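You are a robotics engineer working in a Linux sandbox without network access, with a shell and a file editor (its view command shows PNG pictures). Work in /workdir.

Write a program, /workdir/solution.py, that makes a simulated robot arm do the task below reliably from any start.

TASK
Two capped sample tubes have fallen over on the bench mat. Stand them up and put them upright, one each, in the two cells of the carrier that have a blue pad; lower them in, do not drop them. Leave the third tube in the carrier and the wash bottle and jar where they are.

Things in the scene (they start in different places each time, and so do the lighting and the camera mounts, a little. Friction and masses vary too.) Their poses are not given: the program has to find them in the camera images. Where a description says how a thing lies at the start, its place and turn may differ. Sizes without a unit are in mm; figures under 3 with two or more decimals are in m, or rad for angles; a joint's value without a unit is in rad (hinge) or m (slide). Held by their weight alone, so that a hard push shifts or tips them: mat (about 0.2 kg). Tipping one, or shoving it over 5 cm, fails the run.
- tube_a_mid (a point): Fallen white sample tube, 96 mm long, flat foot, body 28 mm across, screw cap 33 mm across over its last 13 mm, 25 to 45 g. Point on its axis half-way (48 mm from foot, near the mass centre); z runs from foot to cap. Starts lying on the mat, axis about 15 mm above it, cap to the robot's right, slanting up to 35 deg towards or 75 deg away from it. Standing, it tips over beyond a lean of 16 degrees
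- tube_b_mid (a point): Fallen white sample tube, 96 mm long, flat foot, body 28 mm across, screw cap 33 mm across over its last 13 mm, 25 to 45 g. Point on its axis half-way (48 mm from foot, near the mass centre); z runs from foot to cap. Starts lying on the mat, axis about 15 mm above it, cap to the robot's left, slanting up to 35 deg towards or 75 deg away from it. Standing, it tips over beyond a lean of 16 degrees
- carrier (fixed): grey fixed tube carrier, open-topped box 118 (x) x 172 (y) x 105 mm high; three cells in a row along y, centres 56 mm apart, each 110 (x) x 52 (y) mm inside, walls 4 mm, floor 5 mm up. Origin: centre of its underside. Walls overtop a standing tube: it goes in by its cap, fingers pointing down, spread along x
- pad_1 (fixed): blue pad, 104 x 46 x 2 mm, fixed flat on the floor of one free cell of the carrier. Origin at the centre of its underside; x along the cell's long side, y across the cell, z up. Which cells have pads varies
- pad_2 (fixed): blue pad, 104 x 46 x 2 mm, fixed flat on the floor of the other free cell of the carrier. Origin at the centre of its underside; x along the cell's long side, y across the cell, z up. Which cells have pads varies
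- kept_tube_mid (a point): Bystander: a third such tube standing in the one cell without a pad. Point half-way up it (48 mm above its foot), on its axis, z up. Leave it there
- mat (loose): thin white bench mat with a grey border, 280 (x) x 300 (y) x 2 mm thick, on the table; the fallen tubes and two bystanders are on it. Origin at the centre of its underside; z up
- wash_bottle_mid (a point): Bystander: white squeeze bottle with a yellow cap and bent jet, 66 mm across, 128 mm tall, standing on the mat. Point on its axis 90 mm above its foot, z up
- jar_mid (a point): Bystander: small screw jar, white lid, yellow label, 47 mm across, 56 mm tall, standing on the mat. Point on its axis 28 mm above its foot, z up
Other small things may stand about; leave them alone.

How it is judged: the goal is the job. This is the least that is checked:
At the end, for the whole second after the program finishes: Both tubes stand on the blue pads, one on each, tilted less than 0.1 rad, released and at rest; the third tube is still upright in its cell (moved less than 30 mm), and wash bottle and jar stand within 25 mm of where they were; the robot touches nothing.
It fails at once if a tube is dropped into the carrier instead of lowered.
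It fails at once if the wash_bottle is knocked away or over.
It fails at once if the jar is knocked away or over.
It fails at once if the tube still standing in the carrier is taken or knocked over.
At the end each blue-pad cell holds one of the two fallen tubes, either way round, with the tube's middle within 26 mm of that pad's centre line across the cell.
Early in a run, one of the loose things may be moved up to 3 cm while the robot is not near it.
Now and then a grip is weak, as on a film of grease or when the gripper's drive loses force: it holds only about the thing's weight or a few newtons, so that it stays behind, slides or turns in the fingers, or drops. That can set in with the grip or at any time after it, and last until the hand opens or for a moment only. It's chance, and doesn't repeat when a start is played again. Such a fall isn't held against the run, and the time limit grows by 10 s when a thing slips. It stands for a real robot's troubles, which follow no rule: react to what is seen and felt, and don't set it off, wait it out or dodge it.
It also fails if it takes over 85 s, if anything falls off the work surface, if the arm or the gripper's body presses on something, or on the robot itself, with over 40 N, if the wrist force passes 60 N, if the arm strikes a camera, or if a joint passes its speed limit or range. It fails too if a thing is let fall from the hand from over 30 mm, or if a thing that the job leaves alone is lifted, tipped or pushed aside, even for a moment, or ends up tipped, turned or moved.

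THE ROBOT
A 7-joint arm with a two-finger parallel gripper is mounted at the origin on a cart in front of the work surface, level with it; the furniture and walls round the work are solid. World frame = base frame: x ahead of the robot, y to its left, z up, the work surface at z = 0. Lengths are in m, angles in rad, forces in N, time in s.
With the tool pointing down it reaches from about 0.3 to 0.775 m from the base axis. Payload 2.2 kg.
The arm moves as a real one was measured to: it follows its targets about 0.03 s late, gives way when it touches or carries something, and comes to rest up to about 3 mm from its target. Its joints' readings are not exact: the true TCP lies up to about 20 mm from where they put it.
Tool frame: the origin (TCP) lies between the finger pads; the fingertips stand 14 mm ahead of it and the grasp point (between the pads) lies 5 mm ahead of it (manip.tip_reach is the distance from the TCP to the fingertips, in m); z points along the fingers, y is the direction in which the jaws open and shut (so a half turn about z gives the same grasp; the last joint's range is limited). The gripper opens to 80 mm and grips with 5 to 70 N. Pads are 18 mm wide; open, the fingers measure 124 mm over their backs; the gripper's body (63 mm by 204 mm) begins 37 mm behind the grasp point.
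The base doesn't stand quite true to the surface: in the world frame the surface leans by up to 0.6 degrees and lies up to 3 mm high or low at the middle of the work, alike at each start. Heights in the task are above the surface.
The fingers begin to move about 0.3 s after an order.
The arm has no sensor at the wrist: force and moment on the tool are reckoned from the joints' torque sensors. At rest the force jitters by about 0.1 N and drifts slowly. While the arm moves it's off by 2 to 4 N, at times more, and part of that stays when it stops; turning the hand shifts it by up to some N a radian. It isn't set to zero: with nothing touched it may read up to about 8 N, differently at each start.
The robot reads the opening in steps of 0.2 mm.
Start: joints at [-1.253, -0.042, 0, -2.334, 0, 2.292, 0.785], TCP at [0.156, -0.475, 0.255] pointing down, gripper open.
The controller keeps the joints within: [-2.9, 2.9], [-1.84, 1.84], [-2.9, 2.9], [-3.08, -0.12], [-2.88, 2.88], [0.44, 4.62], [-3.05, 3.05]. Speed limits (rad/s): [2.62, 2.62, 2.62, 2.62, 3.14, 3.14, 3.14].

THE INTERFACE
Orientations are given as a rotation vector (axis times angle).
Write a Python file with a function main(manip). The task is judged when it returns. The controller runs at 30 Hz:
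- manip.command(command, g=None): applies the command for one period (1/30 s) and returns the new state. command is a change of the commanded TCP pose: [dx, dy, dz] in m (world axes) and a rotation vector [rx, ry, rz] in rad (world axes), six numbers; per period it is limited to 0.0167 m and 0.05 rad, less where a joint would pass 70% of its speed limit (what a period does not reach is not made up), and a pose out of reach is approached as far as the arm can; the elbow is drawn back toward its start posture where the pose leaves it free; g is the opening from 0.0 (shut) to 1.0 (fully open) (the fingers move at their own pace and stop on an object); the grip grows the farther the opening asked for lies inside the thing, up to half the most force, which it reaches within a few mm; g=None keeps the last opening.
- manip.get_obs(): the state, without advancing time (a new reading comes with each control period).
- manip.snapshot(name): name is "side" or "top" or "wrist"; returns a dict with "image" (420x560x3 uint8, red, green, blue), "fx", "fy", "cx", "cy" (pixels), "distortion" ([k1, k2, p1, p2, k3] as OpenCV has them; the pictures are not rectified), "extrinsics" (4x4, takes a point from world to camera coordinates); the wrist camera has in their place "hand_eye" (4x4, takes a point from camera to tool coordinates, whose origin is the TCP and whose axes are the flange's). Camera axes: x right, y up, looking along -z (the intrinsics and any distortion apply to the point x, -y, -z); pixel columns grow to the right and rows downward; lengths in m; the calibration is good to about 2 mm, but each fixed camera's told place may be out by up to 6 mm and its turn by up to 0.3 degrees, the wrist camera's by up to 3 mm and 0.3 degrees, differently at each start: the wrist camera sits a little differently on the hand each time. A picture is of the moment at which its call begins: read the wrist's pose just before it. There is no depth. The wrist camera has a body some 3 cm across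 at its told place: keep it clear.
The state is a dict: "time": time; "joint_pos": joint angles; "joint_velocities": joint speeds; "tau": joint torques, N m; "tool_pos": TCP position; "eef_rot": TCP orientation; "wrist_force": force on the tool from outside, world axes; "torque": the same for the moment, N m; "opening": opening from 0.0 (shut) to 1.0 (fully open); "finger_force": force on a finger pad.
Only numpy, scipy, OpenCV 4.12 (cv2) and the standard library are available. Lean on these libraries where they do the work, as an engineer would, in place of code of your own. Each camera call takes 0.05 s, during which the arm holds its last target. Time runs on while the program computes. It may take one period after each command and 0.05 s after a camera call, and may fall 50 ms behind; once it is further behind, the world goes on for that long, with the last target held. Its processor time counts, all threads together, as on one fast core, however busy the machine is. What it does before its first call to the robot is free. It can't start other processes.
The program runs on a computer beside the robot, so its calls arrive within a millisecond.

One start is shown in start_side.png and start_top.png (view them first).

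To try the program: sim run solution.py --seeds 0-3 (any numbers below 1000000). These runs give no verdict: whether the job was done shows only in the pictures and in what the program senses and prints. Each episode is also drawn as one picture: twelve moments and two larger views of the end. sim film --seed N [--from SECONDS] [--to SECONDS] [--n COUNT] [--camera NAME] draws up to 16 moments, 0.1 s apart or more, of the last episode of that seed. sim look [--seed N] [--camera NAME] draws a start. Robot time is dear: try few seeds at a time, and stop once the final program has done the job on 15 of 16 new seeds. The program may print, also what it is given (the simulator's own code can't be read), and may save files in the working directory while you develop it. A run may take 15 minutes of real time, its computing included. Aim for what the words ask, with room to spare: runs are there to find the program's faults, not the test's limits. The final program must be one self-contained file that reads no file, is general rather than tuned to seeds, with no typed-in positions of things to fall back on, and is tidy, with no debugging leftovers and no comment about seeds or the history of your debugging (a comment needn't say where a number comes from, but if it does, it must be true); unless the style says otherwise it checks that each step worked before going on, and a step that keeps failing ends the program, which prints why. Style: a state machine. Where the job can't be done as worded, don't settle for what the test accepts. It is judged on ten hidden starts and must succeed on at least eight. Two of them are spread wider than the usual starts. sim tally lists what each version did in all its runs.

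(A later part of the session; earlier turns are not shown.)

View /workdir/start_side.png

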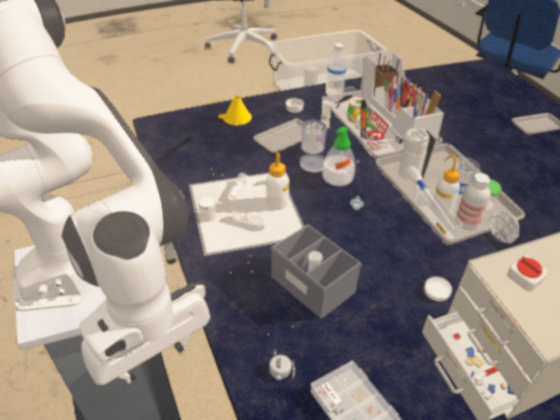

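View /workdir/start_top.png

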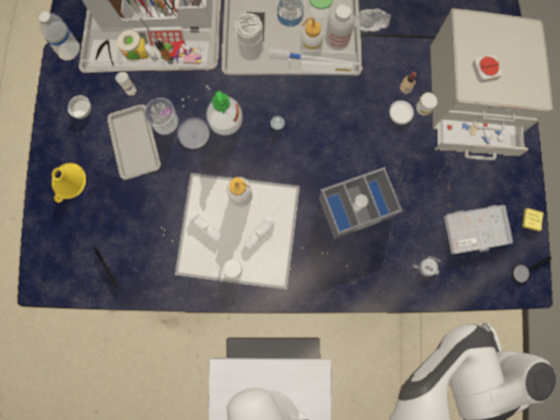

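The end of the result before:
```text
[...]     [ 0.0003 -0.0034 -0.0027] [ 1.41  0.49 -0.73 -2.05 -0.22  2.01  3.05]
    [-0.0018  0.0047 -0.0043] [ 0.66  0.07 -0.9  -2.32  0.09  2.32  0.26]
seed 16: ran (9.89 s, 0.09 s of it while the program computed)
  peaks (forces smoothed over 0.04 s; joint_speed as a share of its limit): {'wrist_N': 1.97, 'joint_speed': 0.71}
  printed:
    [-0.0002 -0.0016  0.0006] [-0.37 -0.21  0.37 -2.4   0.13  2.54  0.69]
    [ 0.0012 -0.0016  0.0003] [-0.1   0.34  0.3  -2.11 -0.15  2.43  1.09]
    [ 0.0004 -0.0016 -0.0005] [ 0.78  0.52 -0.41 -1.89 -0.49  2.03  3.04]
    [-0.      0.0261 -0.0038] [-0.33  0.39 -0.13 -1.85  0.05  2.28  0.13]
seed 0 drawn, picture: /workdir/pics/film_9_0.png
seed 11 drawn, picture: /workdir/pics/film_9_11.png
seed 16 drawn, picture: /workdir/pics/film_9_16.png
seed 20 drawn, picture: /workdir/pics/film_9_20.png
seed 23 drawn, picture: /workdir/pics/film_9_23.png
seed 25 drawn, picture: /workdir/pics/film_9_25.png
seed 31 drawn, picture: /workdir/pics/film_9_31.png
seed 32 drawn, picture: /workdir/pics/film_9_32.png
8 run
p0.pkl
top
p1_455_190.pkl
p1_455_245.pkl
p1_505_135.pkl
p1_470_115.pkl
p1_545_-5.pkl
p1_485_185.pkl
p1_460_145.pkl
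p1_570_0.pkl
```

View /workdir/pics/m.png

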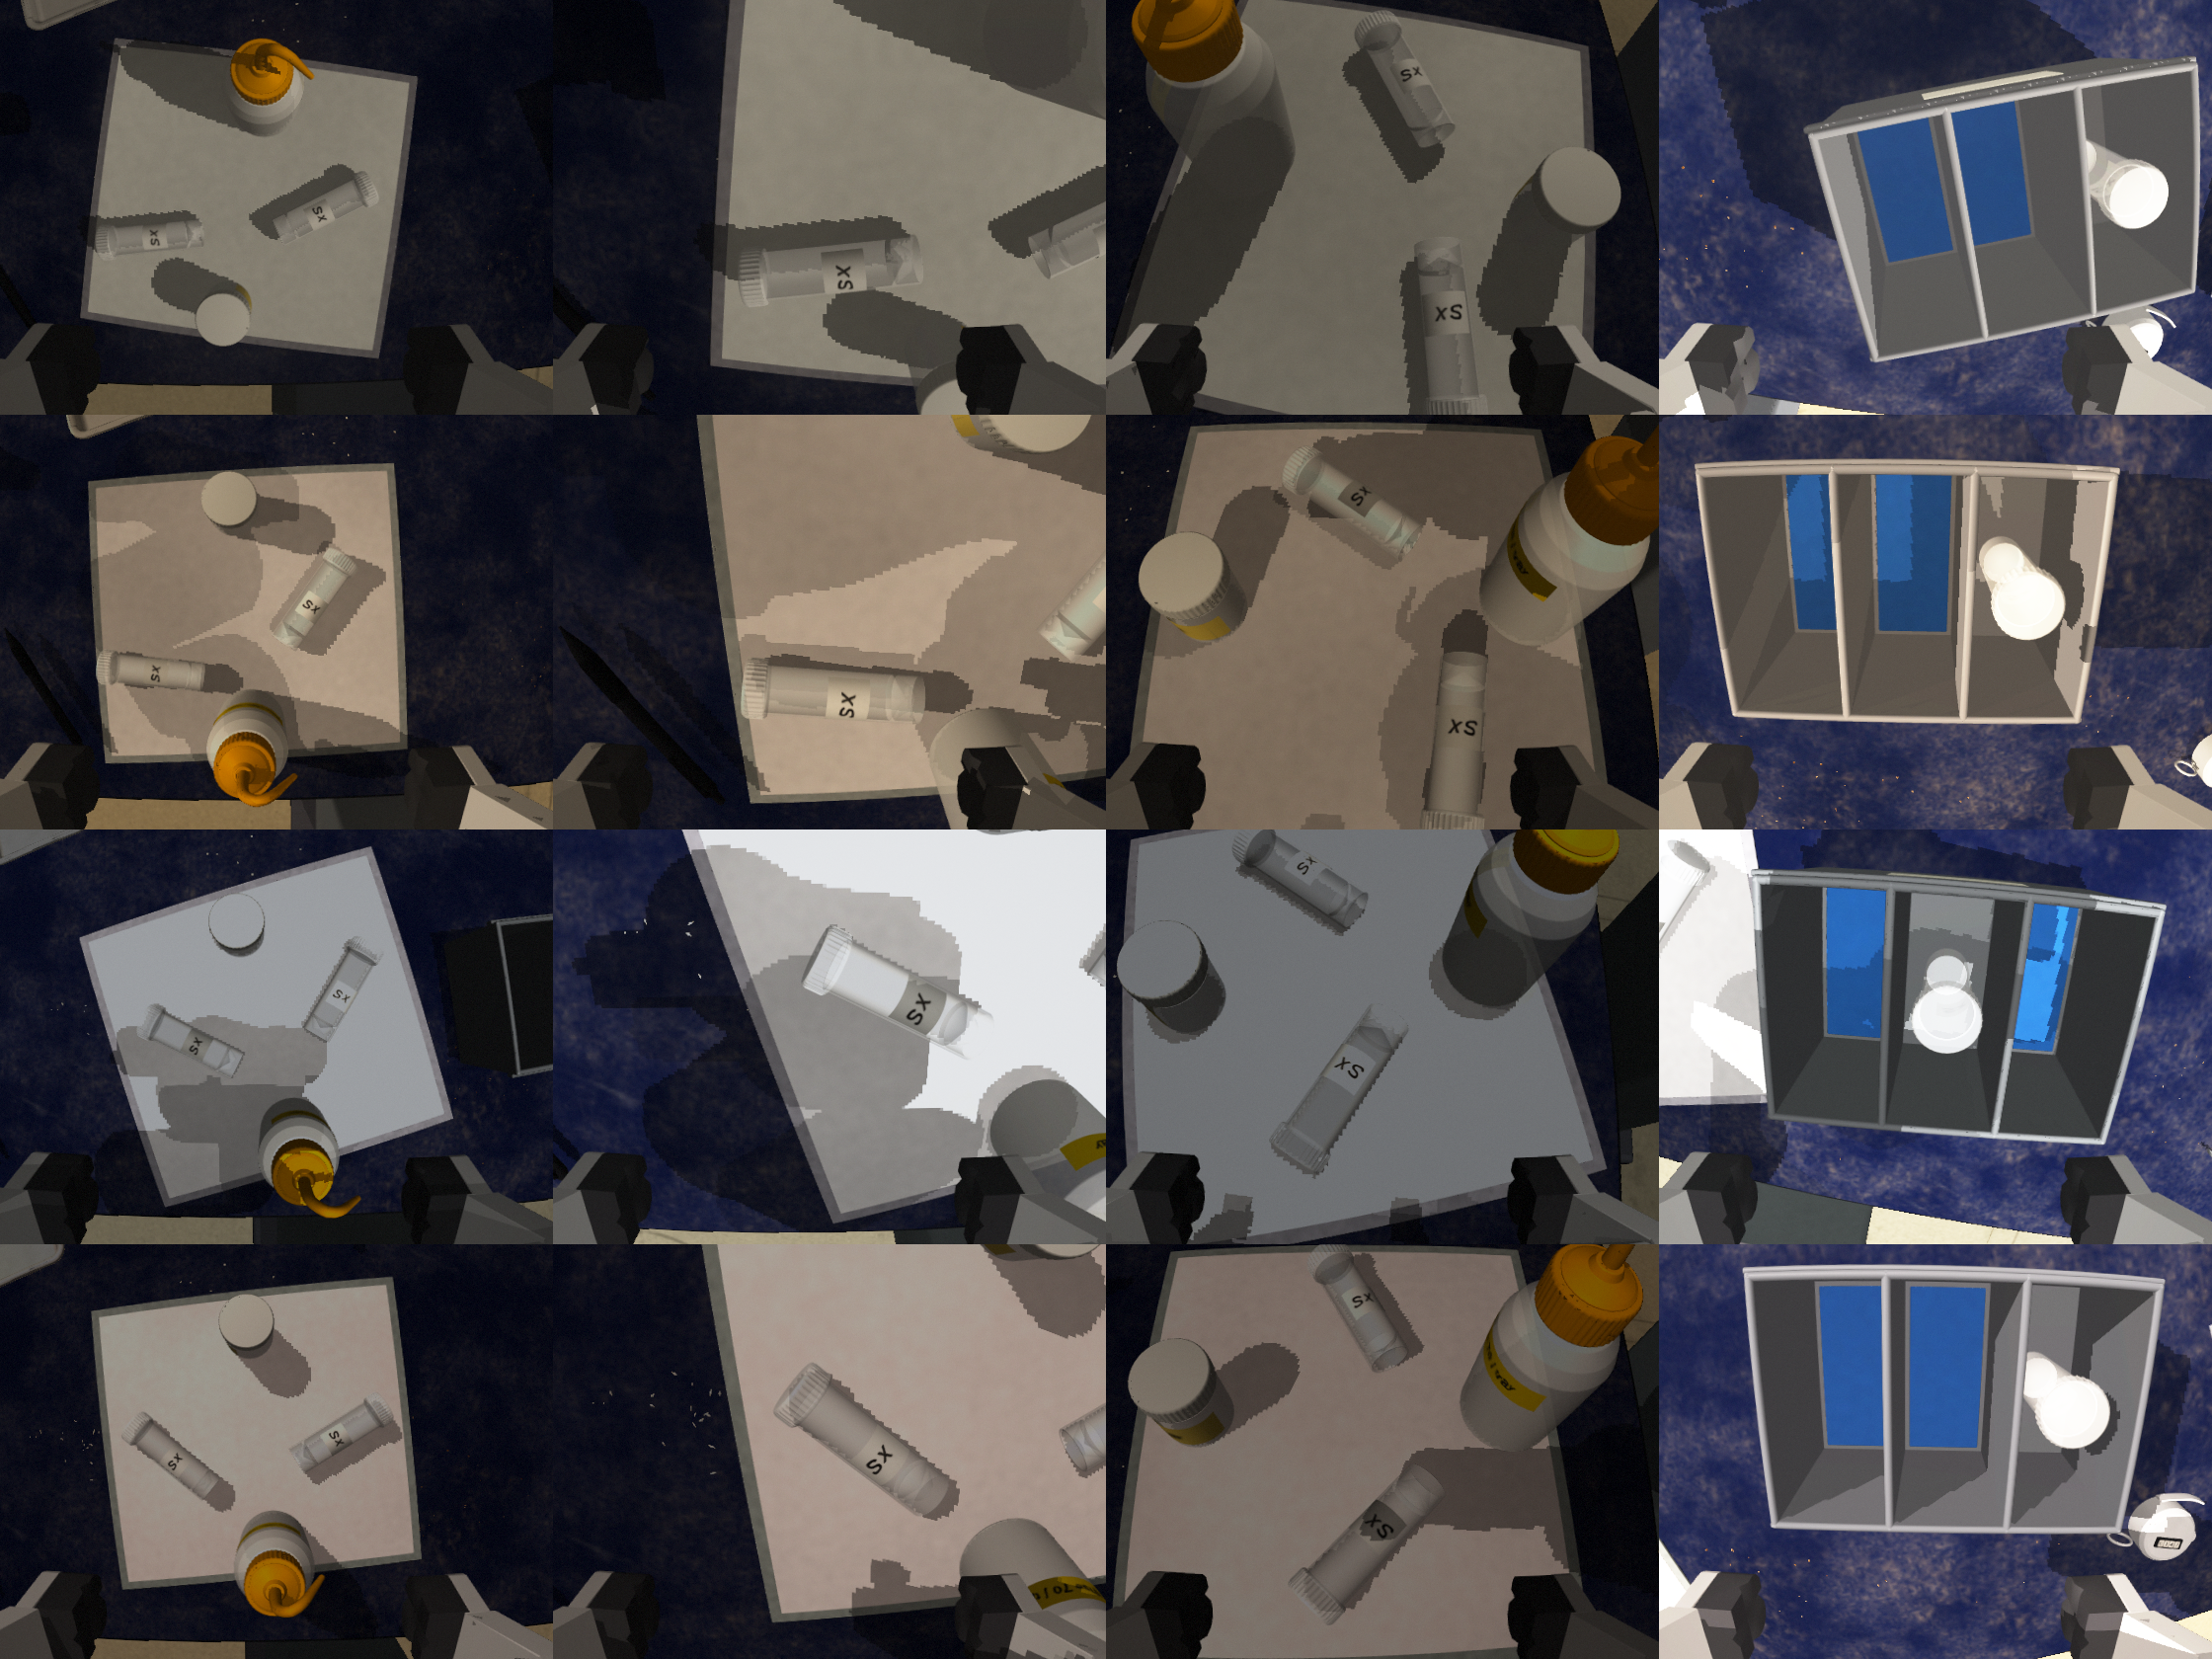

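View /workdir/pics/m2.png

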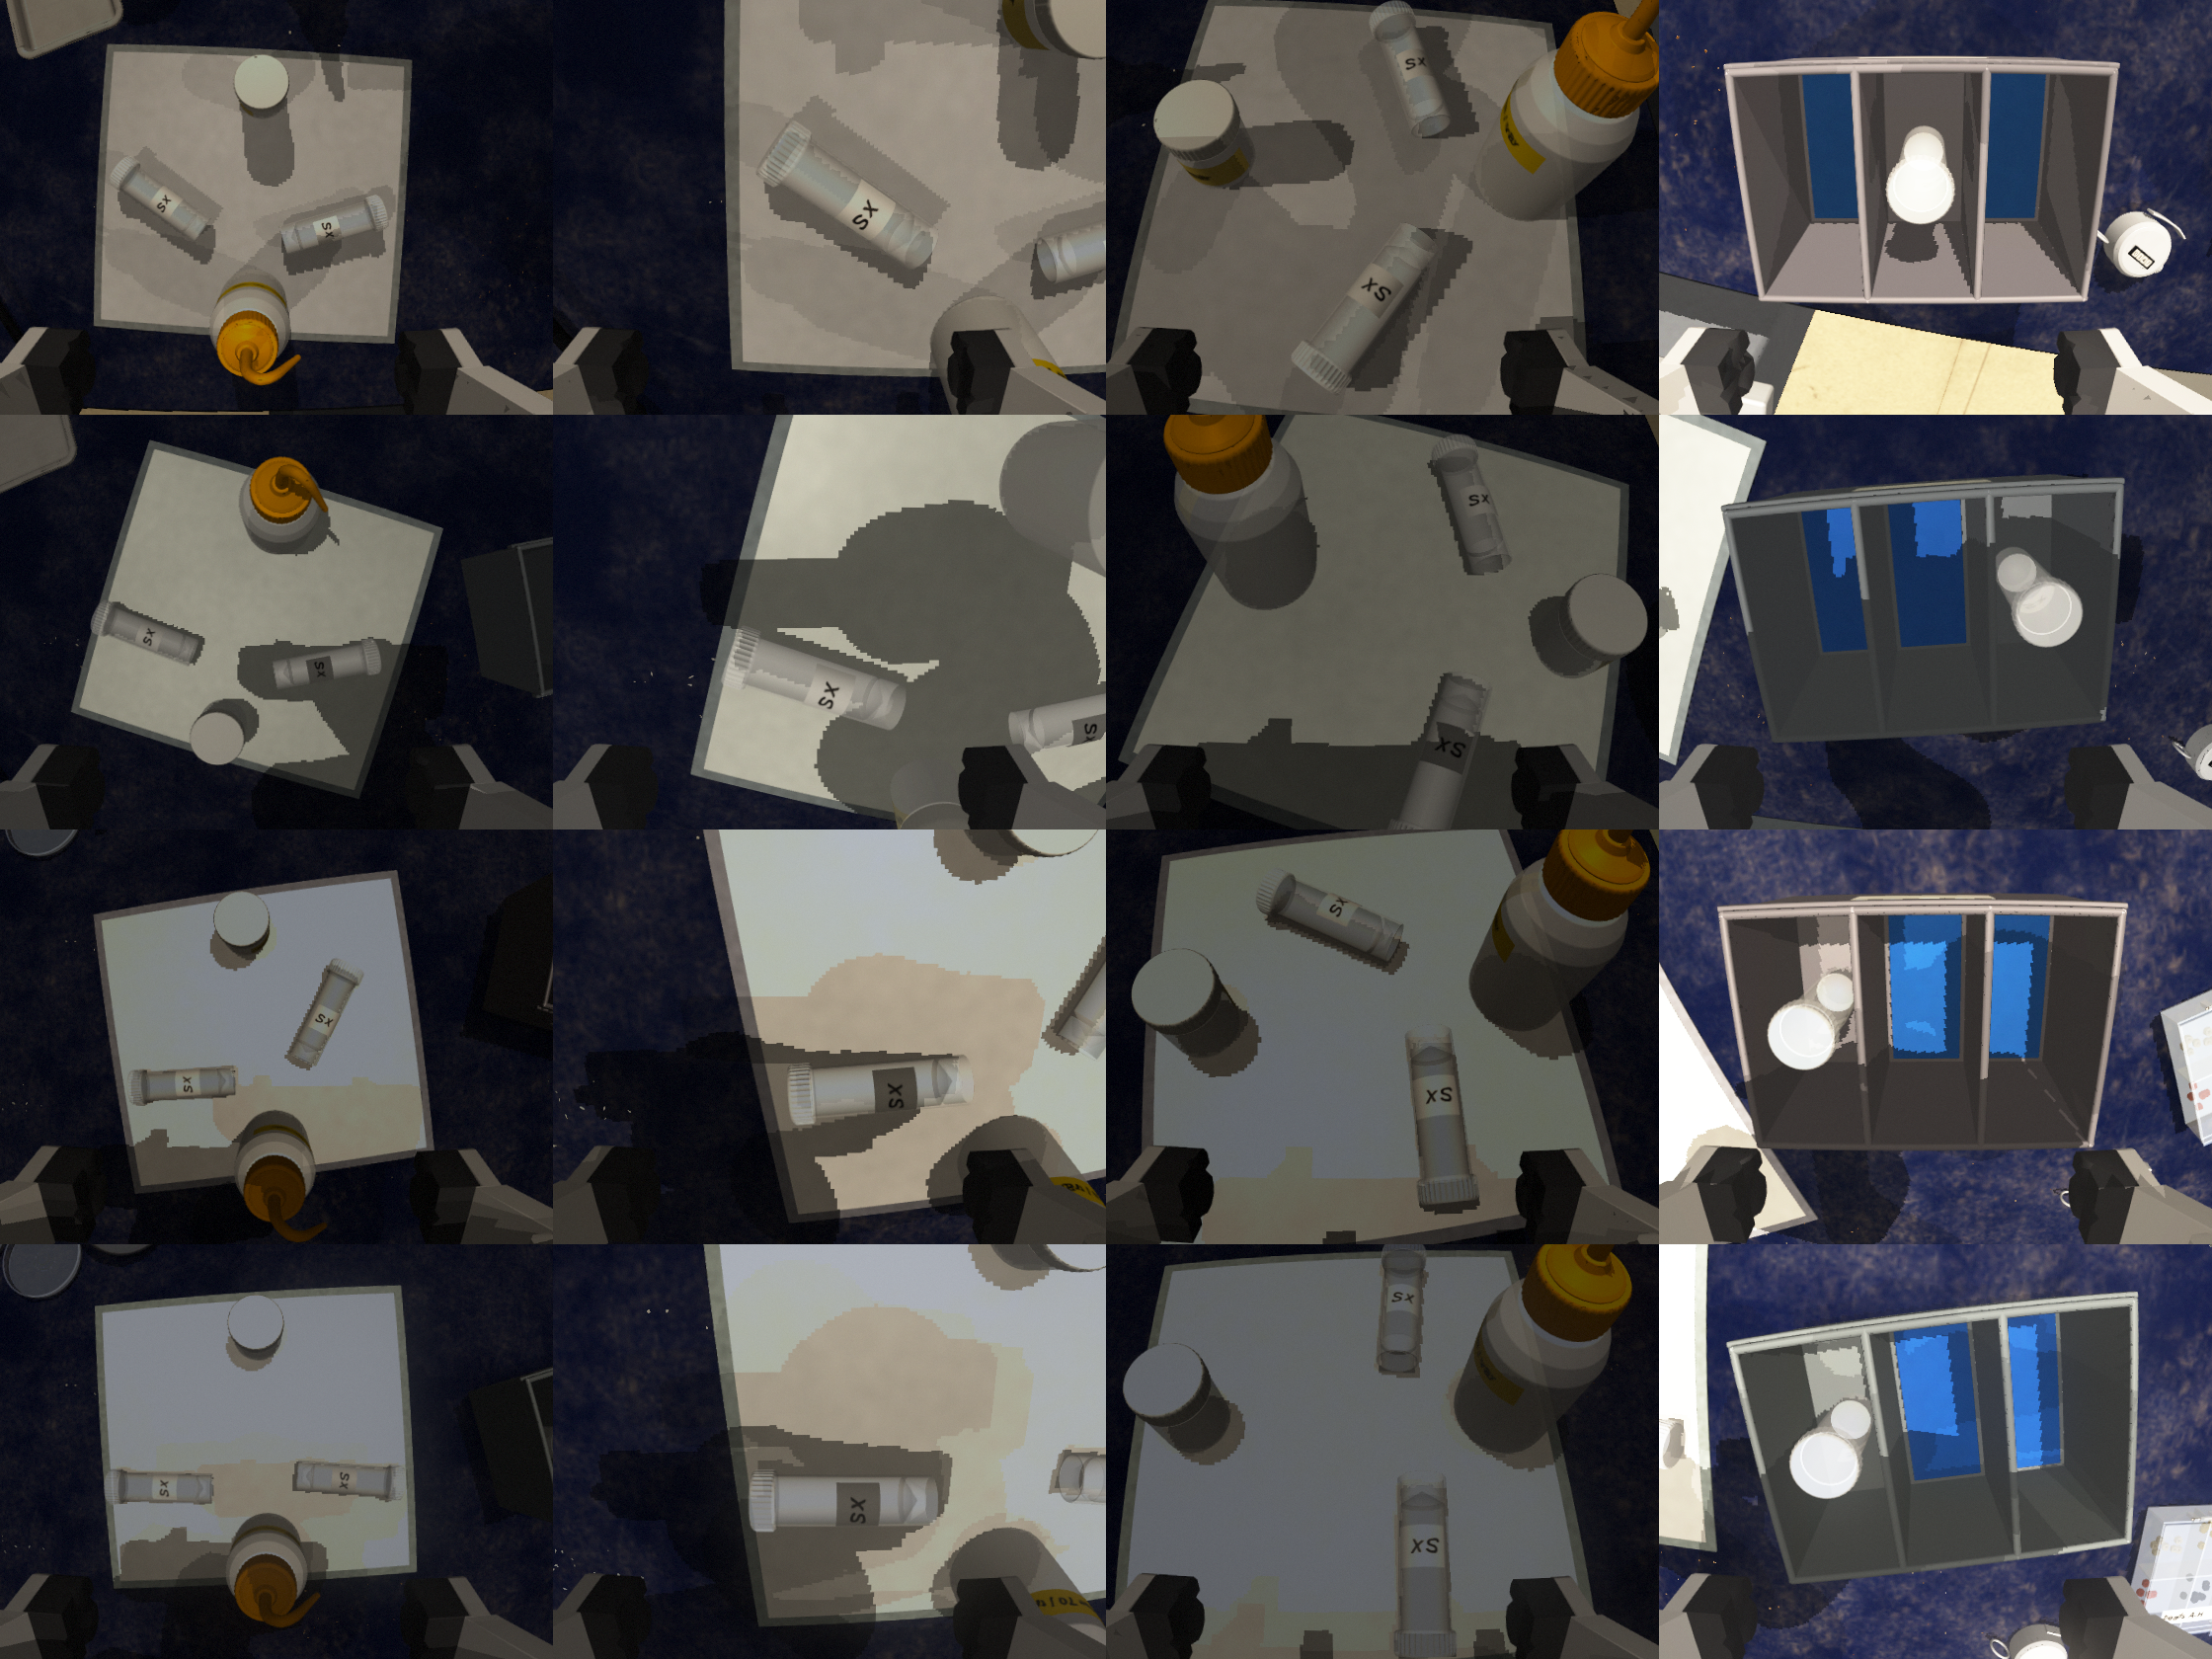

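```bash
cd /workdir; cat > dev/t2.py <<'E'
import cv2,numpy as np,pickle,glob
rows=[]
F=sorted(glob.glob('data/p1_*'))
for f in [F[i] for i in (1,3,7)]:
    r=[]
    for d in pickle.load(open(f,'rb'))[0][2:5]:
        im=cv2.GaussianBlur(d[3]['image'].astype(np.float32),(0,0),.7)
        gx=cv2.Scharr(im,-1,1,0)/32;gy=cv2.Scharr(im,-1,0,1)/32
        e=(gx*gx+gy*gy).mean(2); a=(gx*gx-gy*gy).mean(2)/(e+1.5);b=(2*gx*gy).mean(2)/(e+1.5)
        print(np.median(e))
        h=np.stack([(np.arctan2(b,a)%(2*np.pi))*90/np.pi,0*a+200,np.hypot(a,b)*255],-1).astype(np.uint8)
        r.append(cv2.cvtColor(h,cv2.COLOR_HSV2BGR))
    rows.append(np.hstack(r))
cv2.imwrite('pics/m.png',np.vstack(rows))
a=pickle.load(open(F[4],'rb'))[0]
cv2.imwrite('pics/m2.png',np.hstack([cv2.resize(cv2.convertScaleAbs(x[...,::-1],alpha=2,beta=-100),(900,800),interpolation=cv2.INTER_CUBIC) for x in (a[3][3]['image'][100:300,190:415],a[2][3]['image'][140:260,95:230])]))
E
python3 dev/t2.py
```

View /workdir/pics/m.png

View /workdir/pics/m2.png

```text
0.8580791
0.4640758
0.4124707
0.6849234
0.42570183
0.37614617
0.59984994
0.38870084
0.30757296
```

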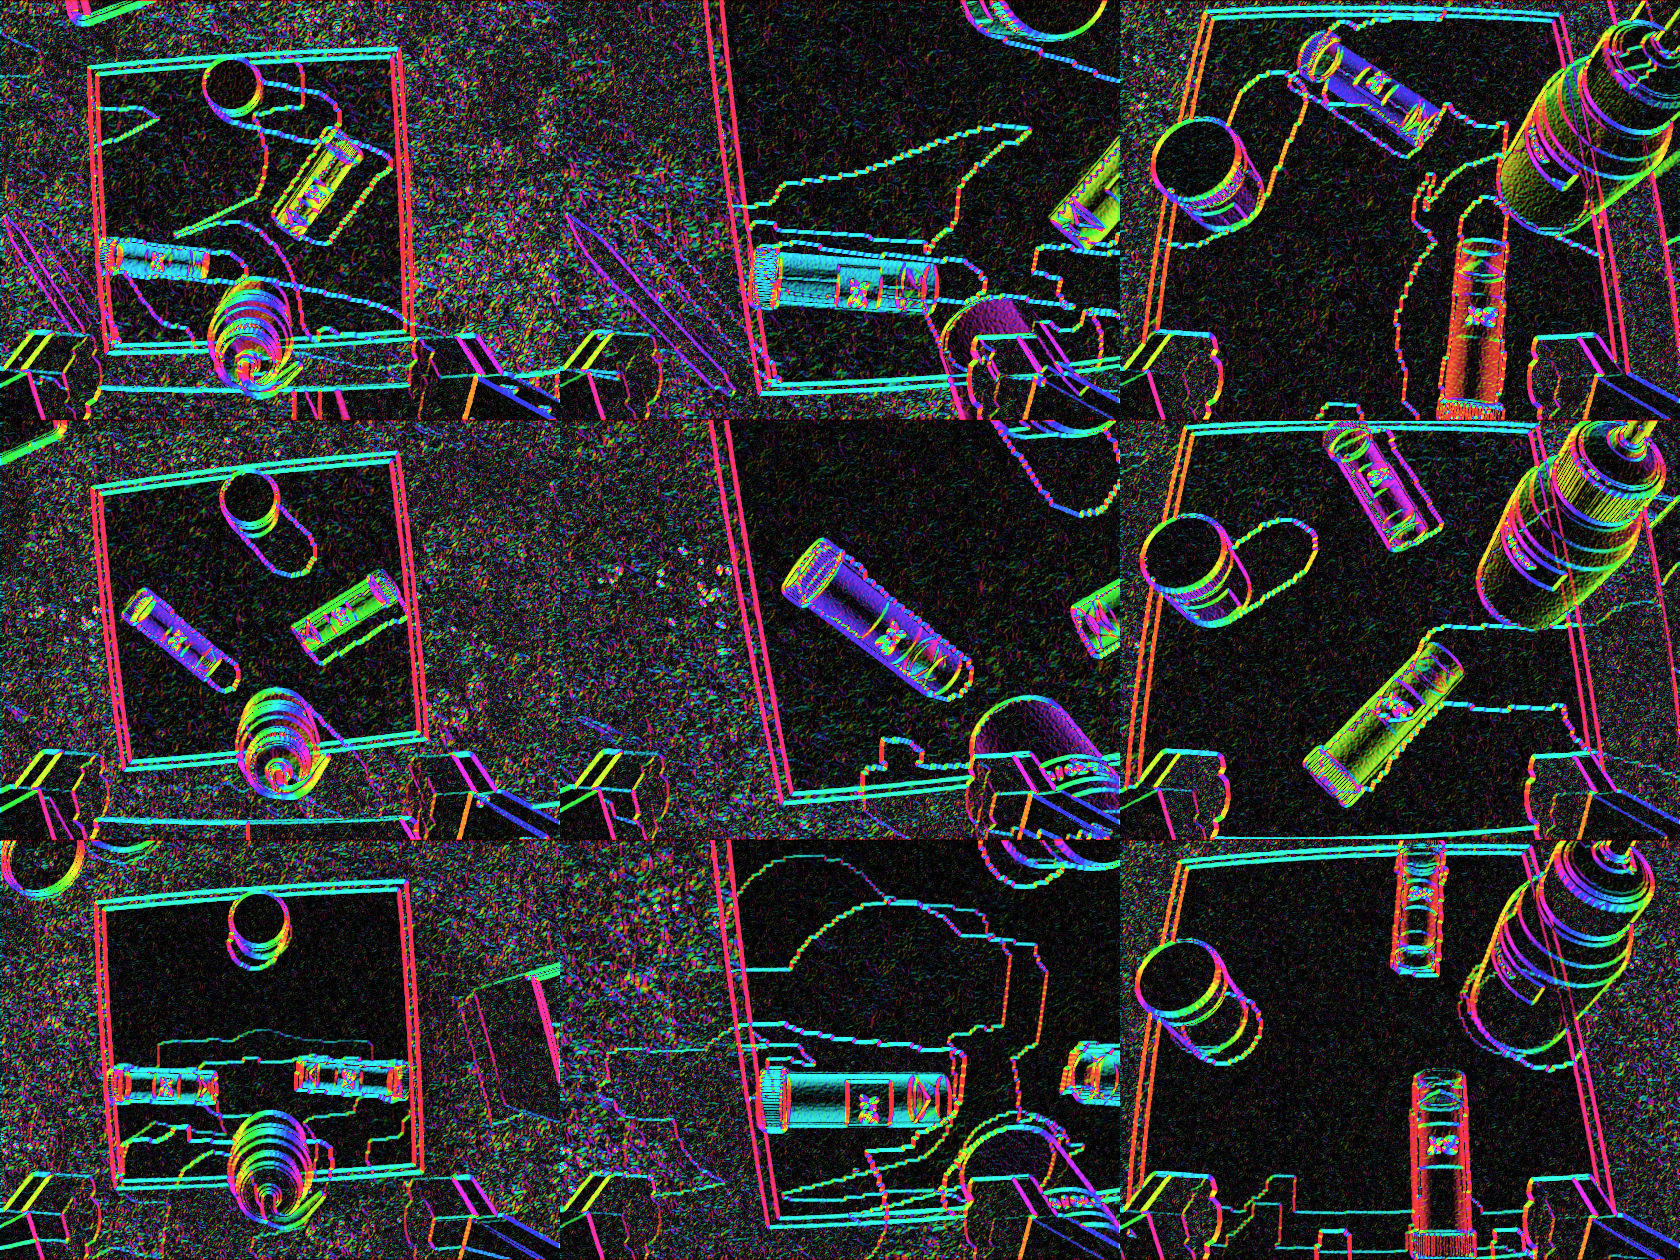

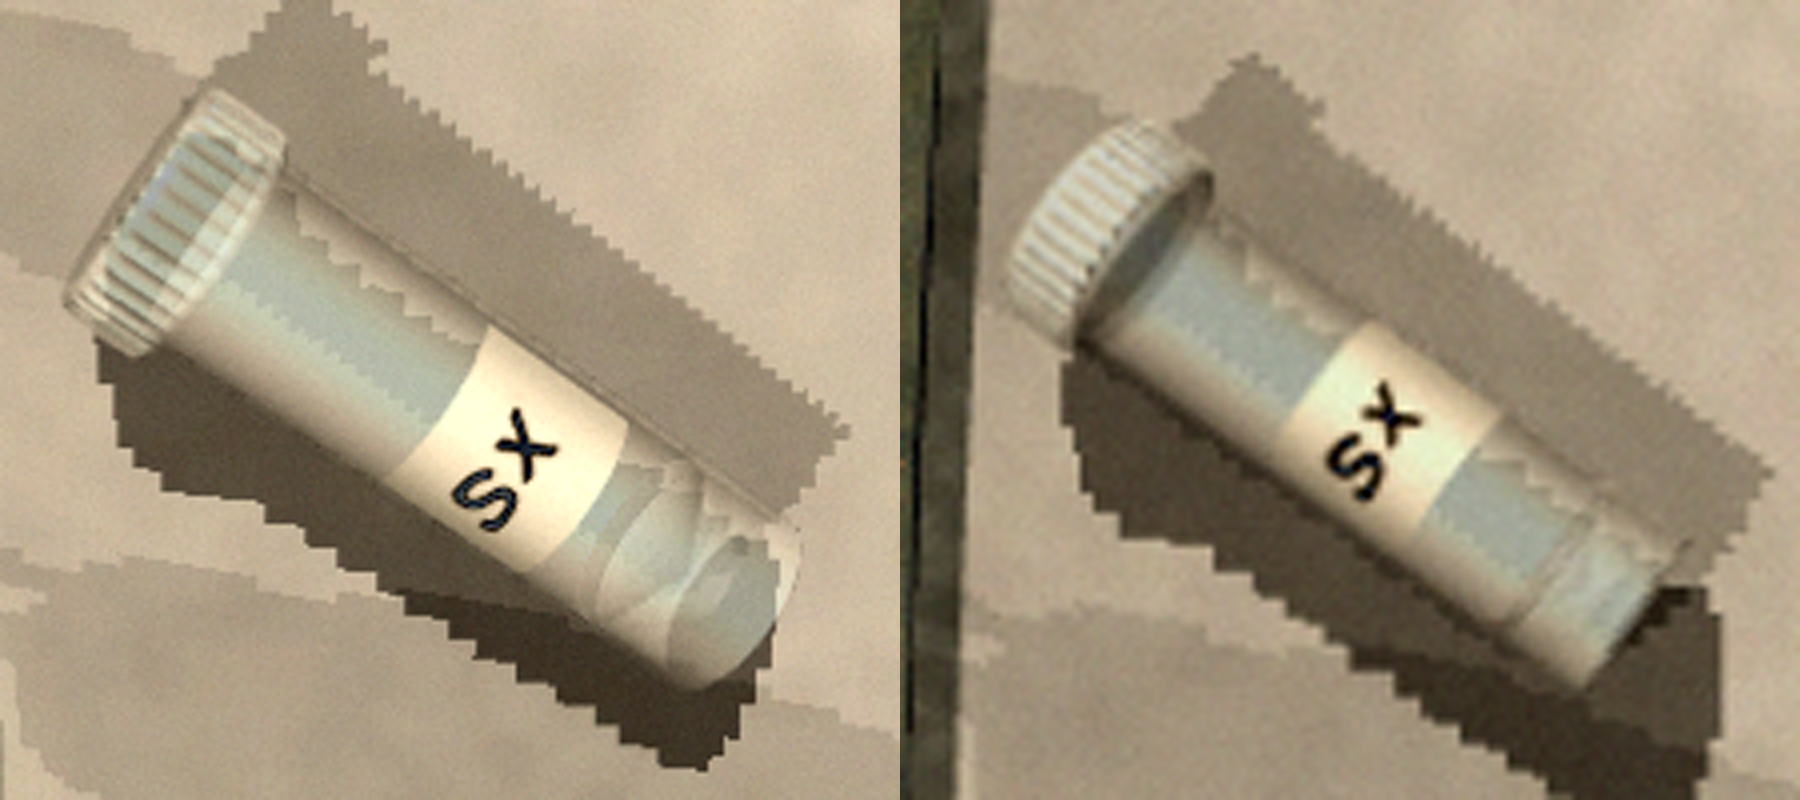

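```bash
cd /workdir; mkdir -p src; cat > src/a_base.py <<'E'
"""Stand two fallen sample tubes up and lower them onto the blue pads of the carrier.

A lying tube is gripped across its body, turned upright and set down on a free patch of the
bench. It is then gripped again from above, by its cap, and lowered into a cell until it touches.

The fixed cameras give the rough layout; whatever has to be exact comes from the wrist camera.
Its pictures of the mat's outline and the carrier's rim also calibrate the arm as the job goes on.
Positions are in the bench frame: the base frame, corrected so that the bench is at z = 0.
The state machine is the class Job at the end of the file.
"""
from collections import Counter
from dataclasses import dataclass
from enum import Enum, auto
from functools import cached_property
from itertools import product

import cv2
import numpy as np
from scipy.ndimage import convolve1d
from scipy.spatial.transform import Rotation

cv2.setNumThreads(1)

# Things (m)
TUBE_HALF, BODY_RADIUS, CAP_RADIUS, CAP_LENGTH = 0.048, 0.014, 0.0165, 0.013
LYING_HEIGHT = 0.0155
LYING_SLOPE = (CAP_RADIUS - BODY_RADIUS) / (2 * TUBE_HALF - CAP_LENGTH)
MAT_HALF, MAT_TOP = np.array([0.140, 0.150]), 0.002
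CARRIER_HALF, CARRIER_TOP, WALL = np.array([0.059, 0.086]), 0.105, 0.004
CELLS, CELL_PITCH, PAD_TOP = (-1, 0, 1), 0.056, 0.007
JAR_RADIUS, JAR_TOP = 0.0235, 0.056 + MAT_TOP
BOTTLE_RADIUS, BOTTLE_TOP = 0.033, 0.128 + MAT_TOP

# Robot
PERIOD = 1 / 30
MAX_OPENING = 0.080
GRASP_AHEAD = 0.005
START_JOINTS = np.array([-1.253, -0.042, 0, -2.334, 0, 2.292, 0.785])
JOINT_SPEED = np.array([2.62, 2.62, 2.62, 2.62, 3.14, 3.14, 3.14])
LINKS = [(0, 0.333, 0), (0, 0, -90), (0, 0.316, 90), (0.0825, 0, 90),  # modified DH: a, d, alpha
         (-0.0825, 0.384, -90), (0, 0, 90), (0.088, 0, 90)]
UP = np.array([0.0, 0.0, 1.0])


# ---------------------------------------------------------------- geometry and kinematics

def transform(shift=(0, 0, 0), turn=(0, 0, 0)):
    """4x4 transform(s) from translation(s) and rotation vector(s)."""
    shift, turn = np.broadcast_arrays(np.asarray(shift, float), np.asarray(turn, float))
    out = np.zeros(shift.shape[:-1] + (4, 4))
    out[..., :3, :3] = Rotation.from_rotvec(turn.copy()).as_matrix()
    out[..., :3, 3] = shift
    out[..., 3, 3] = 1
    return out


def apply(frames, points):
    """Points (n, 3) taken through transform(s) (..., 4, 4)."""
    return points @ frames[..., :3, :3].swapaxes(-1, -2) + frames[..., None, :3, 3]


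def difference(goal, start):
    """Translation and rotation vector, in world axes, that take pose(s) start to goal."""
    turn = Rotation.from_matrix(goal[..., :3, :3] @ start[..., :3, :3].swapaxes(-1, -2))
    return np.concatenate([goal[..., :3, 3] - start[..., :3, 3], turn.as_rotvec()], -1)


def heading(yaw):
    return np.stack([np.cos(yaw), np.sin(yaw), np.zeros(np.shape(yaw))], -1)


def unit(vectors):
    return vectors / (np.linalg.norm(vectors, axis=-1, keepdims=True) + 1e-12)


def wrap(angle):
    return (angle + np.pi) % (2 * np.pi) - np.pi


def flat_frame(place):
    """Transform of a thing that stands on the bench at (x, y, yaw)."""
    place = np.asarray(place, float)
    return transform(place * [1, 1, 0], place * UP)


def inside(points, place, half):
    """Whether points lie over the rectangle of the given half sizes at (x, y, yaw)."""
    local = (points[..., :2] - place[:2]) @ flat_frame(place)[:2, :2]
    return (np.abs(local) < half).all(-1)


def hand_frame(hand):
    """Tool pose(s) of hand pose(s): (x, y, z) of the grasp point, yaw, pitch.

    The jaws always move horizontally. Pitch 0 has the fingers pointing down and the camera on the
    side that yaw points to; with a positive pitch the hand leans over to that side.
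    """
    yaw, pitch = hand[..., 3], hand[..., 4:5]
    out = np.zeros(hand.shape[:-1] + (4, 4))
    out[..., :3, 0] = np.cos(pitch) * heading(yaw) - np.sin(pitch) * UP
    out[..., :3, 1] = heading(yaw - np.pi / 2)
    out[..., :3, 2] = -np.sin(pitch) * heading(yaw) - np.cos(pitch) * UP
    out[..., :3, 3] = hand[..., :3] - GRASP_AHEAD * out[..., :3, 2]
    out[..., 3, 3] = 1
    return out


def shifted(hand, shift):
    out = np.array(hand, float)
    out[..., :3] += shift
    return out


def backed_off(hand, distance):
    """The hand pose drawn back along the fingers."""
    return shifted(hand, -distance * hand_frame(hand)[..., :3, 2])


def raised_to(hand, height):
    return shifted(hand, np.maximum(height - hand[..., 2:3], 0) * UP)


LINK_FRAMES = [transform((a, 0, 0), (np.radians(alpha), 0, 0)) @ transform((0, 0, d))
               for a, d, alpha in LINKS]
TOOL_ON_LAST_LINK = transform((0, 0, 0.2056), (0, 0, -np.pi / 4))


def link_frames(joints):
    """Poses (..., 8, 4, 4) of the seven links and the tool."""
    spin = np.zeros(joints.shape + (4, 4))
    spin[..., 0, 0] = spin[..., 1, 1] = np.cos(joints)
    spin[..., 1, 0] = np.sin(joints)
    spin[..., 0, 1] = -spin[..., 1, 0]
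    spin[..., 2, 2] = spin[..., 3, 3] = 1
    frames = [np.eye(4)]
    for i, link in enumerate(LINK_FRAMES):
        frames.append(frames[-1] @ link @ spin[..., i, :, :])
    return np.stack(frames[1:] + [frames[-1] @ TOOL_ON_LAST_LINK], -3)


def follow(joints, goal, seconds):
    """Predicts the joints after the controller has made a short step to the tool pose goal."""
    elbow_rate = 1.0
    frames = link_frames(joints)
    axes, origins = frames[..., :7, :3, 2], frames[..., :3, 3]
    rows = np.concatenate([np.cross(axes, origins[..., 7:, :] - origins[..., :7, :]), axes], -1)
    jacobian = rows.swapaxes(-1, -2)
    pull = (START_JOINTS - joints)[..., None] * (1 - np.exp(-elbow_rate * seconds))
    error = difference(goal, frames[..., 7, :, :])[..., None] - jacobian @ pull
    step = pull + rows @ np.linalg.solve(jacobian @ rows + 1e-4 * np.eye(6), error)
    return joints + step[..., 0]


E
cat > dev/t3.py <<'E'
exec(open('src/a_base.py').read())
import pickle,glob
np.set_printoptions(precision=3,suppress=True,linewidth=150)
for f in sorted(glob.glob('data/p1_*'))[2:6]:
    D,L=pickle.load(open(f,'rb'))
    for k in (0,.25,.5,1,1.5,2,3,6):
        q=START_JOINTS.copy();e=[]
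        for p,R,o in L[:140]:
            T=np.eye(4);T[:3,:3]=R;T[:3,3]=p
            q=follow(q,T,k/30);e.append(q)
        Q=np.array([l[2]['joint_pos'] for l in L[1:141]])
        print(k,np.abs(np.array(e)-Q).max(0))
for l in L[::8]: print(l[2]['joint_pos'],l[2]['wrist_force'])
E
python3 dev/t3.py
```

```text
0 [0.593 0.138 0.592 0.027 0.297 0.095 0.208]
0.25 [0.465 0.092 0.464 0.022 0.211 0.069 0.15 ]
0.5 [0.402 0.071 0.401 0.02  0.173 0.06  0.125]
1 [0.347 0.053 0.357 0.019 0.141 0.054 0.102]
1.5 [0.339 0.045 0.351 0.019 0.126 0.053 0.092]
2 [0.34  0.043 0.352 0.019 0.117 0.053 0.086]
3 [0.344 0.044 0.356 0.019 0.114 0.054 0.082]
6 [0.35  0.045 0.363 0.019 0.113 0.055 0.081]
0 [0.526 0.117 0.53  0.026 0.272 0.091 0.19 ]
0.25 [0.424 0.082 0.43  0.022 0.205 0.07  0.143]
0.5 [0.375 0.066 0.387 0.02  0.171 0.061 0.121]
1 [0.348 0.052 0.361 0.019 0.143 0.056 0.102]
1.5 [0.345 0.045 0.358 0.019 0.13  0.056 0.094]
2 [0.347 0.041 0.36  0.019 0.123 0.056 0.088]
3 [0.353 0.04  0.366 0.019 0.115 0.057 0.081]
6 [0.363 0.042 0.376 0.019 0.118 0.059 0.081]
0 [0.638 0.185 0.638 0.037 0.377 0.141 0.246]
0.25 [0.498 0.122 0.499 0.028 0.266 0.092 0.176]
0.5 [0.43  0.093 0.432 0.024 0.214 0.074 0.144]
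1 [0.369 0.07  0.371 0.021 0.168 0.063 0.116]
1.5 [0.345 0.06  0.347 0.021 0.145 0.061 0.102]
2 [0.334 0.053 0.335 0.021 0.133 0.062 0.093]
3 [0.324 0.046 0.324 0.022 0.137 0.063 0.083]
6 [0.311 0.043 0.319 0.022 0.143 0.066 0.083]
0 [0.497 0.138 0.545 0.034 0.329 0.124 0.214]
0.25 [0.422 0.1   0.423 0.027 0.25  0.09  0.164]
0.5 [0.382 0.079 0.383 0.024 0.205 0.076 0.138]
1 [0.344 0.061 0.346 0.022 0.169 0.067 0.115]
1.5 [0.33  0.053 0.332 0.022 0.151 0.066 0.104]
2 [0.325 0.049 0.326 0.022 0.147 0.066 0.096]
3 [0.32  0.044 0.331 0.022 0.151 0.069 0.087]
6 [0.319 0.036 0.347 0.023 0.159 0.072 0.081]
[-1.253 -0.042  0.    -2.336  0.     2.292  0.785] [ 1.98   2.328 -3.881]
[-1.232 -0.094  0.019 -2.392  0.01   2.304  0.762] [ 0.181  0.565 -5.166]
[-1.156 -0.266  0.065 -2.557  0.059  2.331  0.713] [-0.779  1.198 -5.347]
[-0.999 -0.487  0.134 -2.729  0.145  2.338  0.678] [-0.325  1.666 -4.733]
[-0.764 -0.669  0.231 -2.833  0.249  2.331  0.698] [-3.491  0.104 -4.124]
[-0.53  -0.709  0.358 -2.825  0.33   2.362  0.766] [-4.705  0.563 -5.697]
[-0.375 -0.606  0.47  -2.724  0.336  2.436  0.833] [-3.674 -0.312 -5.793]
[-0.304 -0.472  0.545 -2.603  0.262  2.495  0.898] [-5.403 -0.11  -7.213]
[-0.267 -0.388  0.563 -2.531  0.185  2.519  0.949] [-5.641 -0.19  -7.085]
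[-0.222 -0.378  0.519 -2.529  0.149  2.52   0.975] [-5.469 -0.704 -6.966]
[-0.202 -0.259  0.532 -2.488  0.072  2.525  1.063] [-5.053 -1.258 -4.175]
[-0.182  0.042  0.562 -2.338 -0.122  2.511  1.256] [-5.844 -2.035 -4.653]
[-0.066  0.311  0.493 -2.149 -0.236  2.443  1.37 ] [-6.6   -0.221 -4.012]
[ 0.006  0.381  0.435 -2.079 -0.237  2.415  1.38 ] [-6.727 -0.624 -5.353]
[ 0.052  0.369  0.388 -2.083 -0.218  2.416  1.389] [-6.233 -0.167 -4.743]
[ 0.158  0.352  0.296 -2.092 -0.267  2.432  1.591] [-5.274  0.114 -5.844]
[ 0.301  0.347  0.176 -2.089 -0.385  2.42   1.949] [-3.935  0.317 -5.796]
[ 0.453  0.366  0.065 -2.042 -0.499  2.317  2.358] [-2.43   0.697 -7.071]
[ 0.58   0.421 -0.019 -1.953 -0.55   2.158  2.716] [-0.735  0.698 -7.65 ]
[ 0.675  0.494 -0.084 -1.844 -0.544  1.992  2.985] [ 1.331  0.852 -7.956]
[ 0.969  0.595 -0.41  -1.759 -0.358  1.921  3.05 ] [ 3.199 -0.965 -8.517]
[ 1.12   0.669 -0.585 -1.72  -0.239  1.89   3.049] [ 4.05  -0.15  -8.762]
[ 1.118  0.669 -0.585 -1.72  -0.239  1.89   3.041] [ 3.683  0.697 -8.966]
[ 1.11   0.592 -0.596 -1.83  -0.287  1.985  2.94 ] [ 2.396  1.651 -8.054]
[ 1.065  0.438 -0.614 -2.034 -0.392  2.167  2.74 ] [ 0.643  2.951 -8.602]
[ 0.933  0.259 -0.617 -2.234 -0.509  2.368  2.43 ] [-0.709  2.012 -7.811]
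[ 0.745  0.124 -0.617 -2.368 -0.513  2.535  1.953] [-2.004  0.963 -7.427]
[ 0.605  0.07  -0.633 -2.407 -0.322  2.589  1.373] [-3.241  2.486 -6.275]
[ 0.478  0.065 -0.64  -2.372 -0.09   2.531  0.802] [-4.875  0.222 -4.853]
[ 0.338  0.098 -0.595 -2.292  0.04   2.42   0.432] [-5.118 -0.247 -4.604]
[ 0.251  0.115 -0.544 -2.252  0.071  2.369  0.314] [-6.671 -1.934 -3.515]
```

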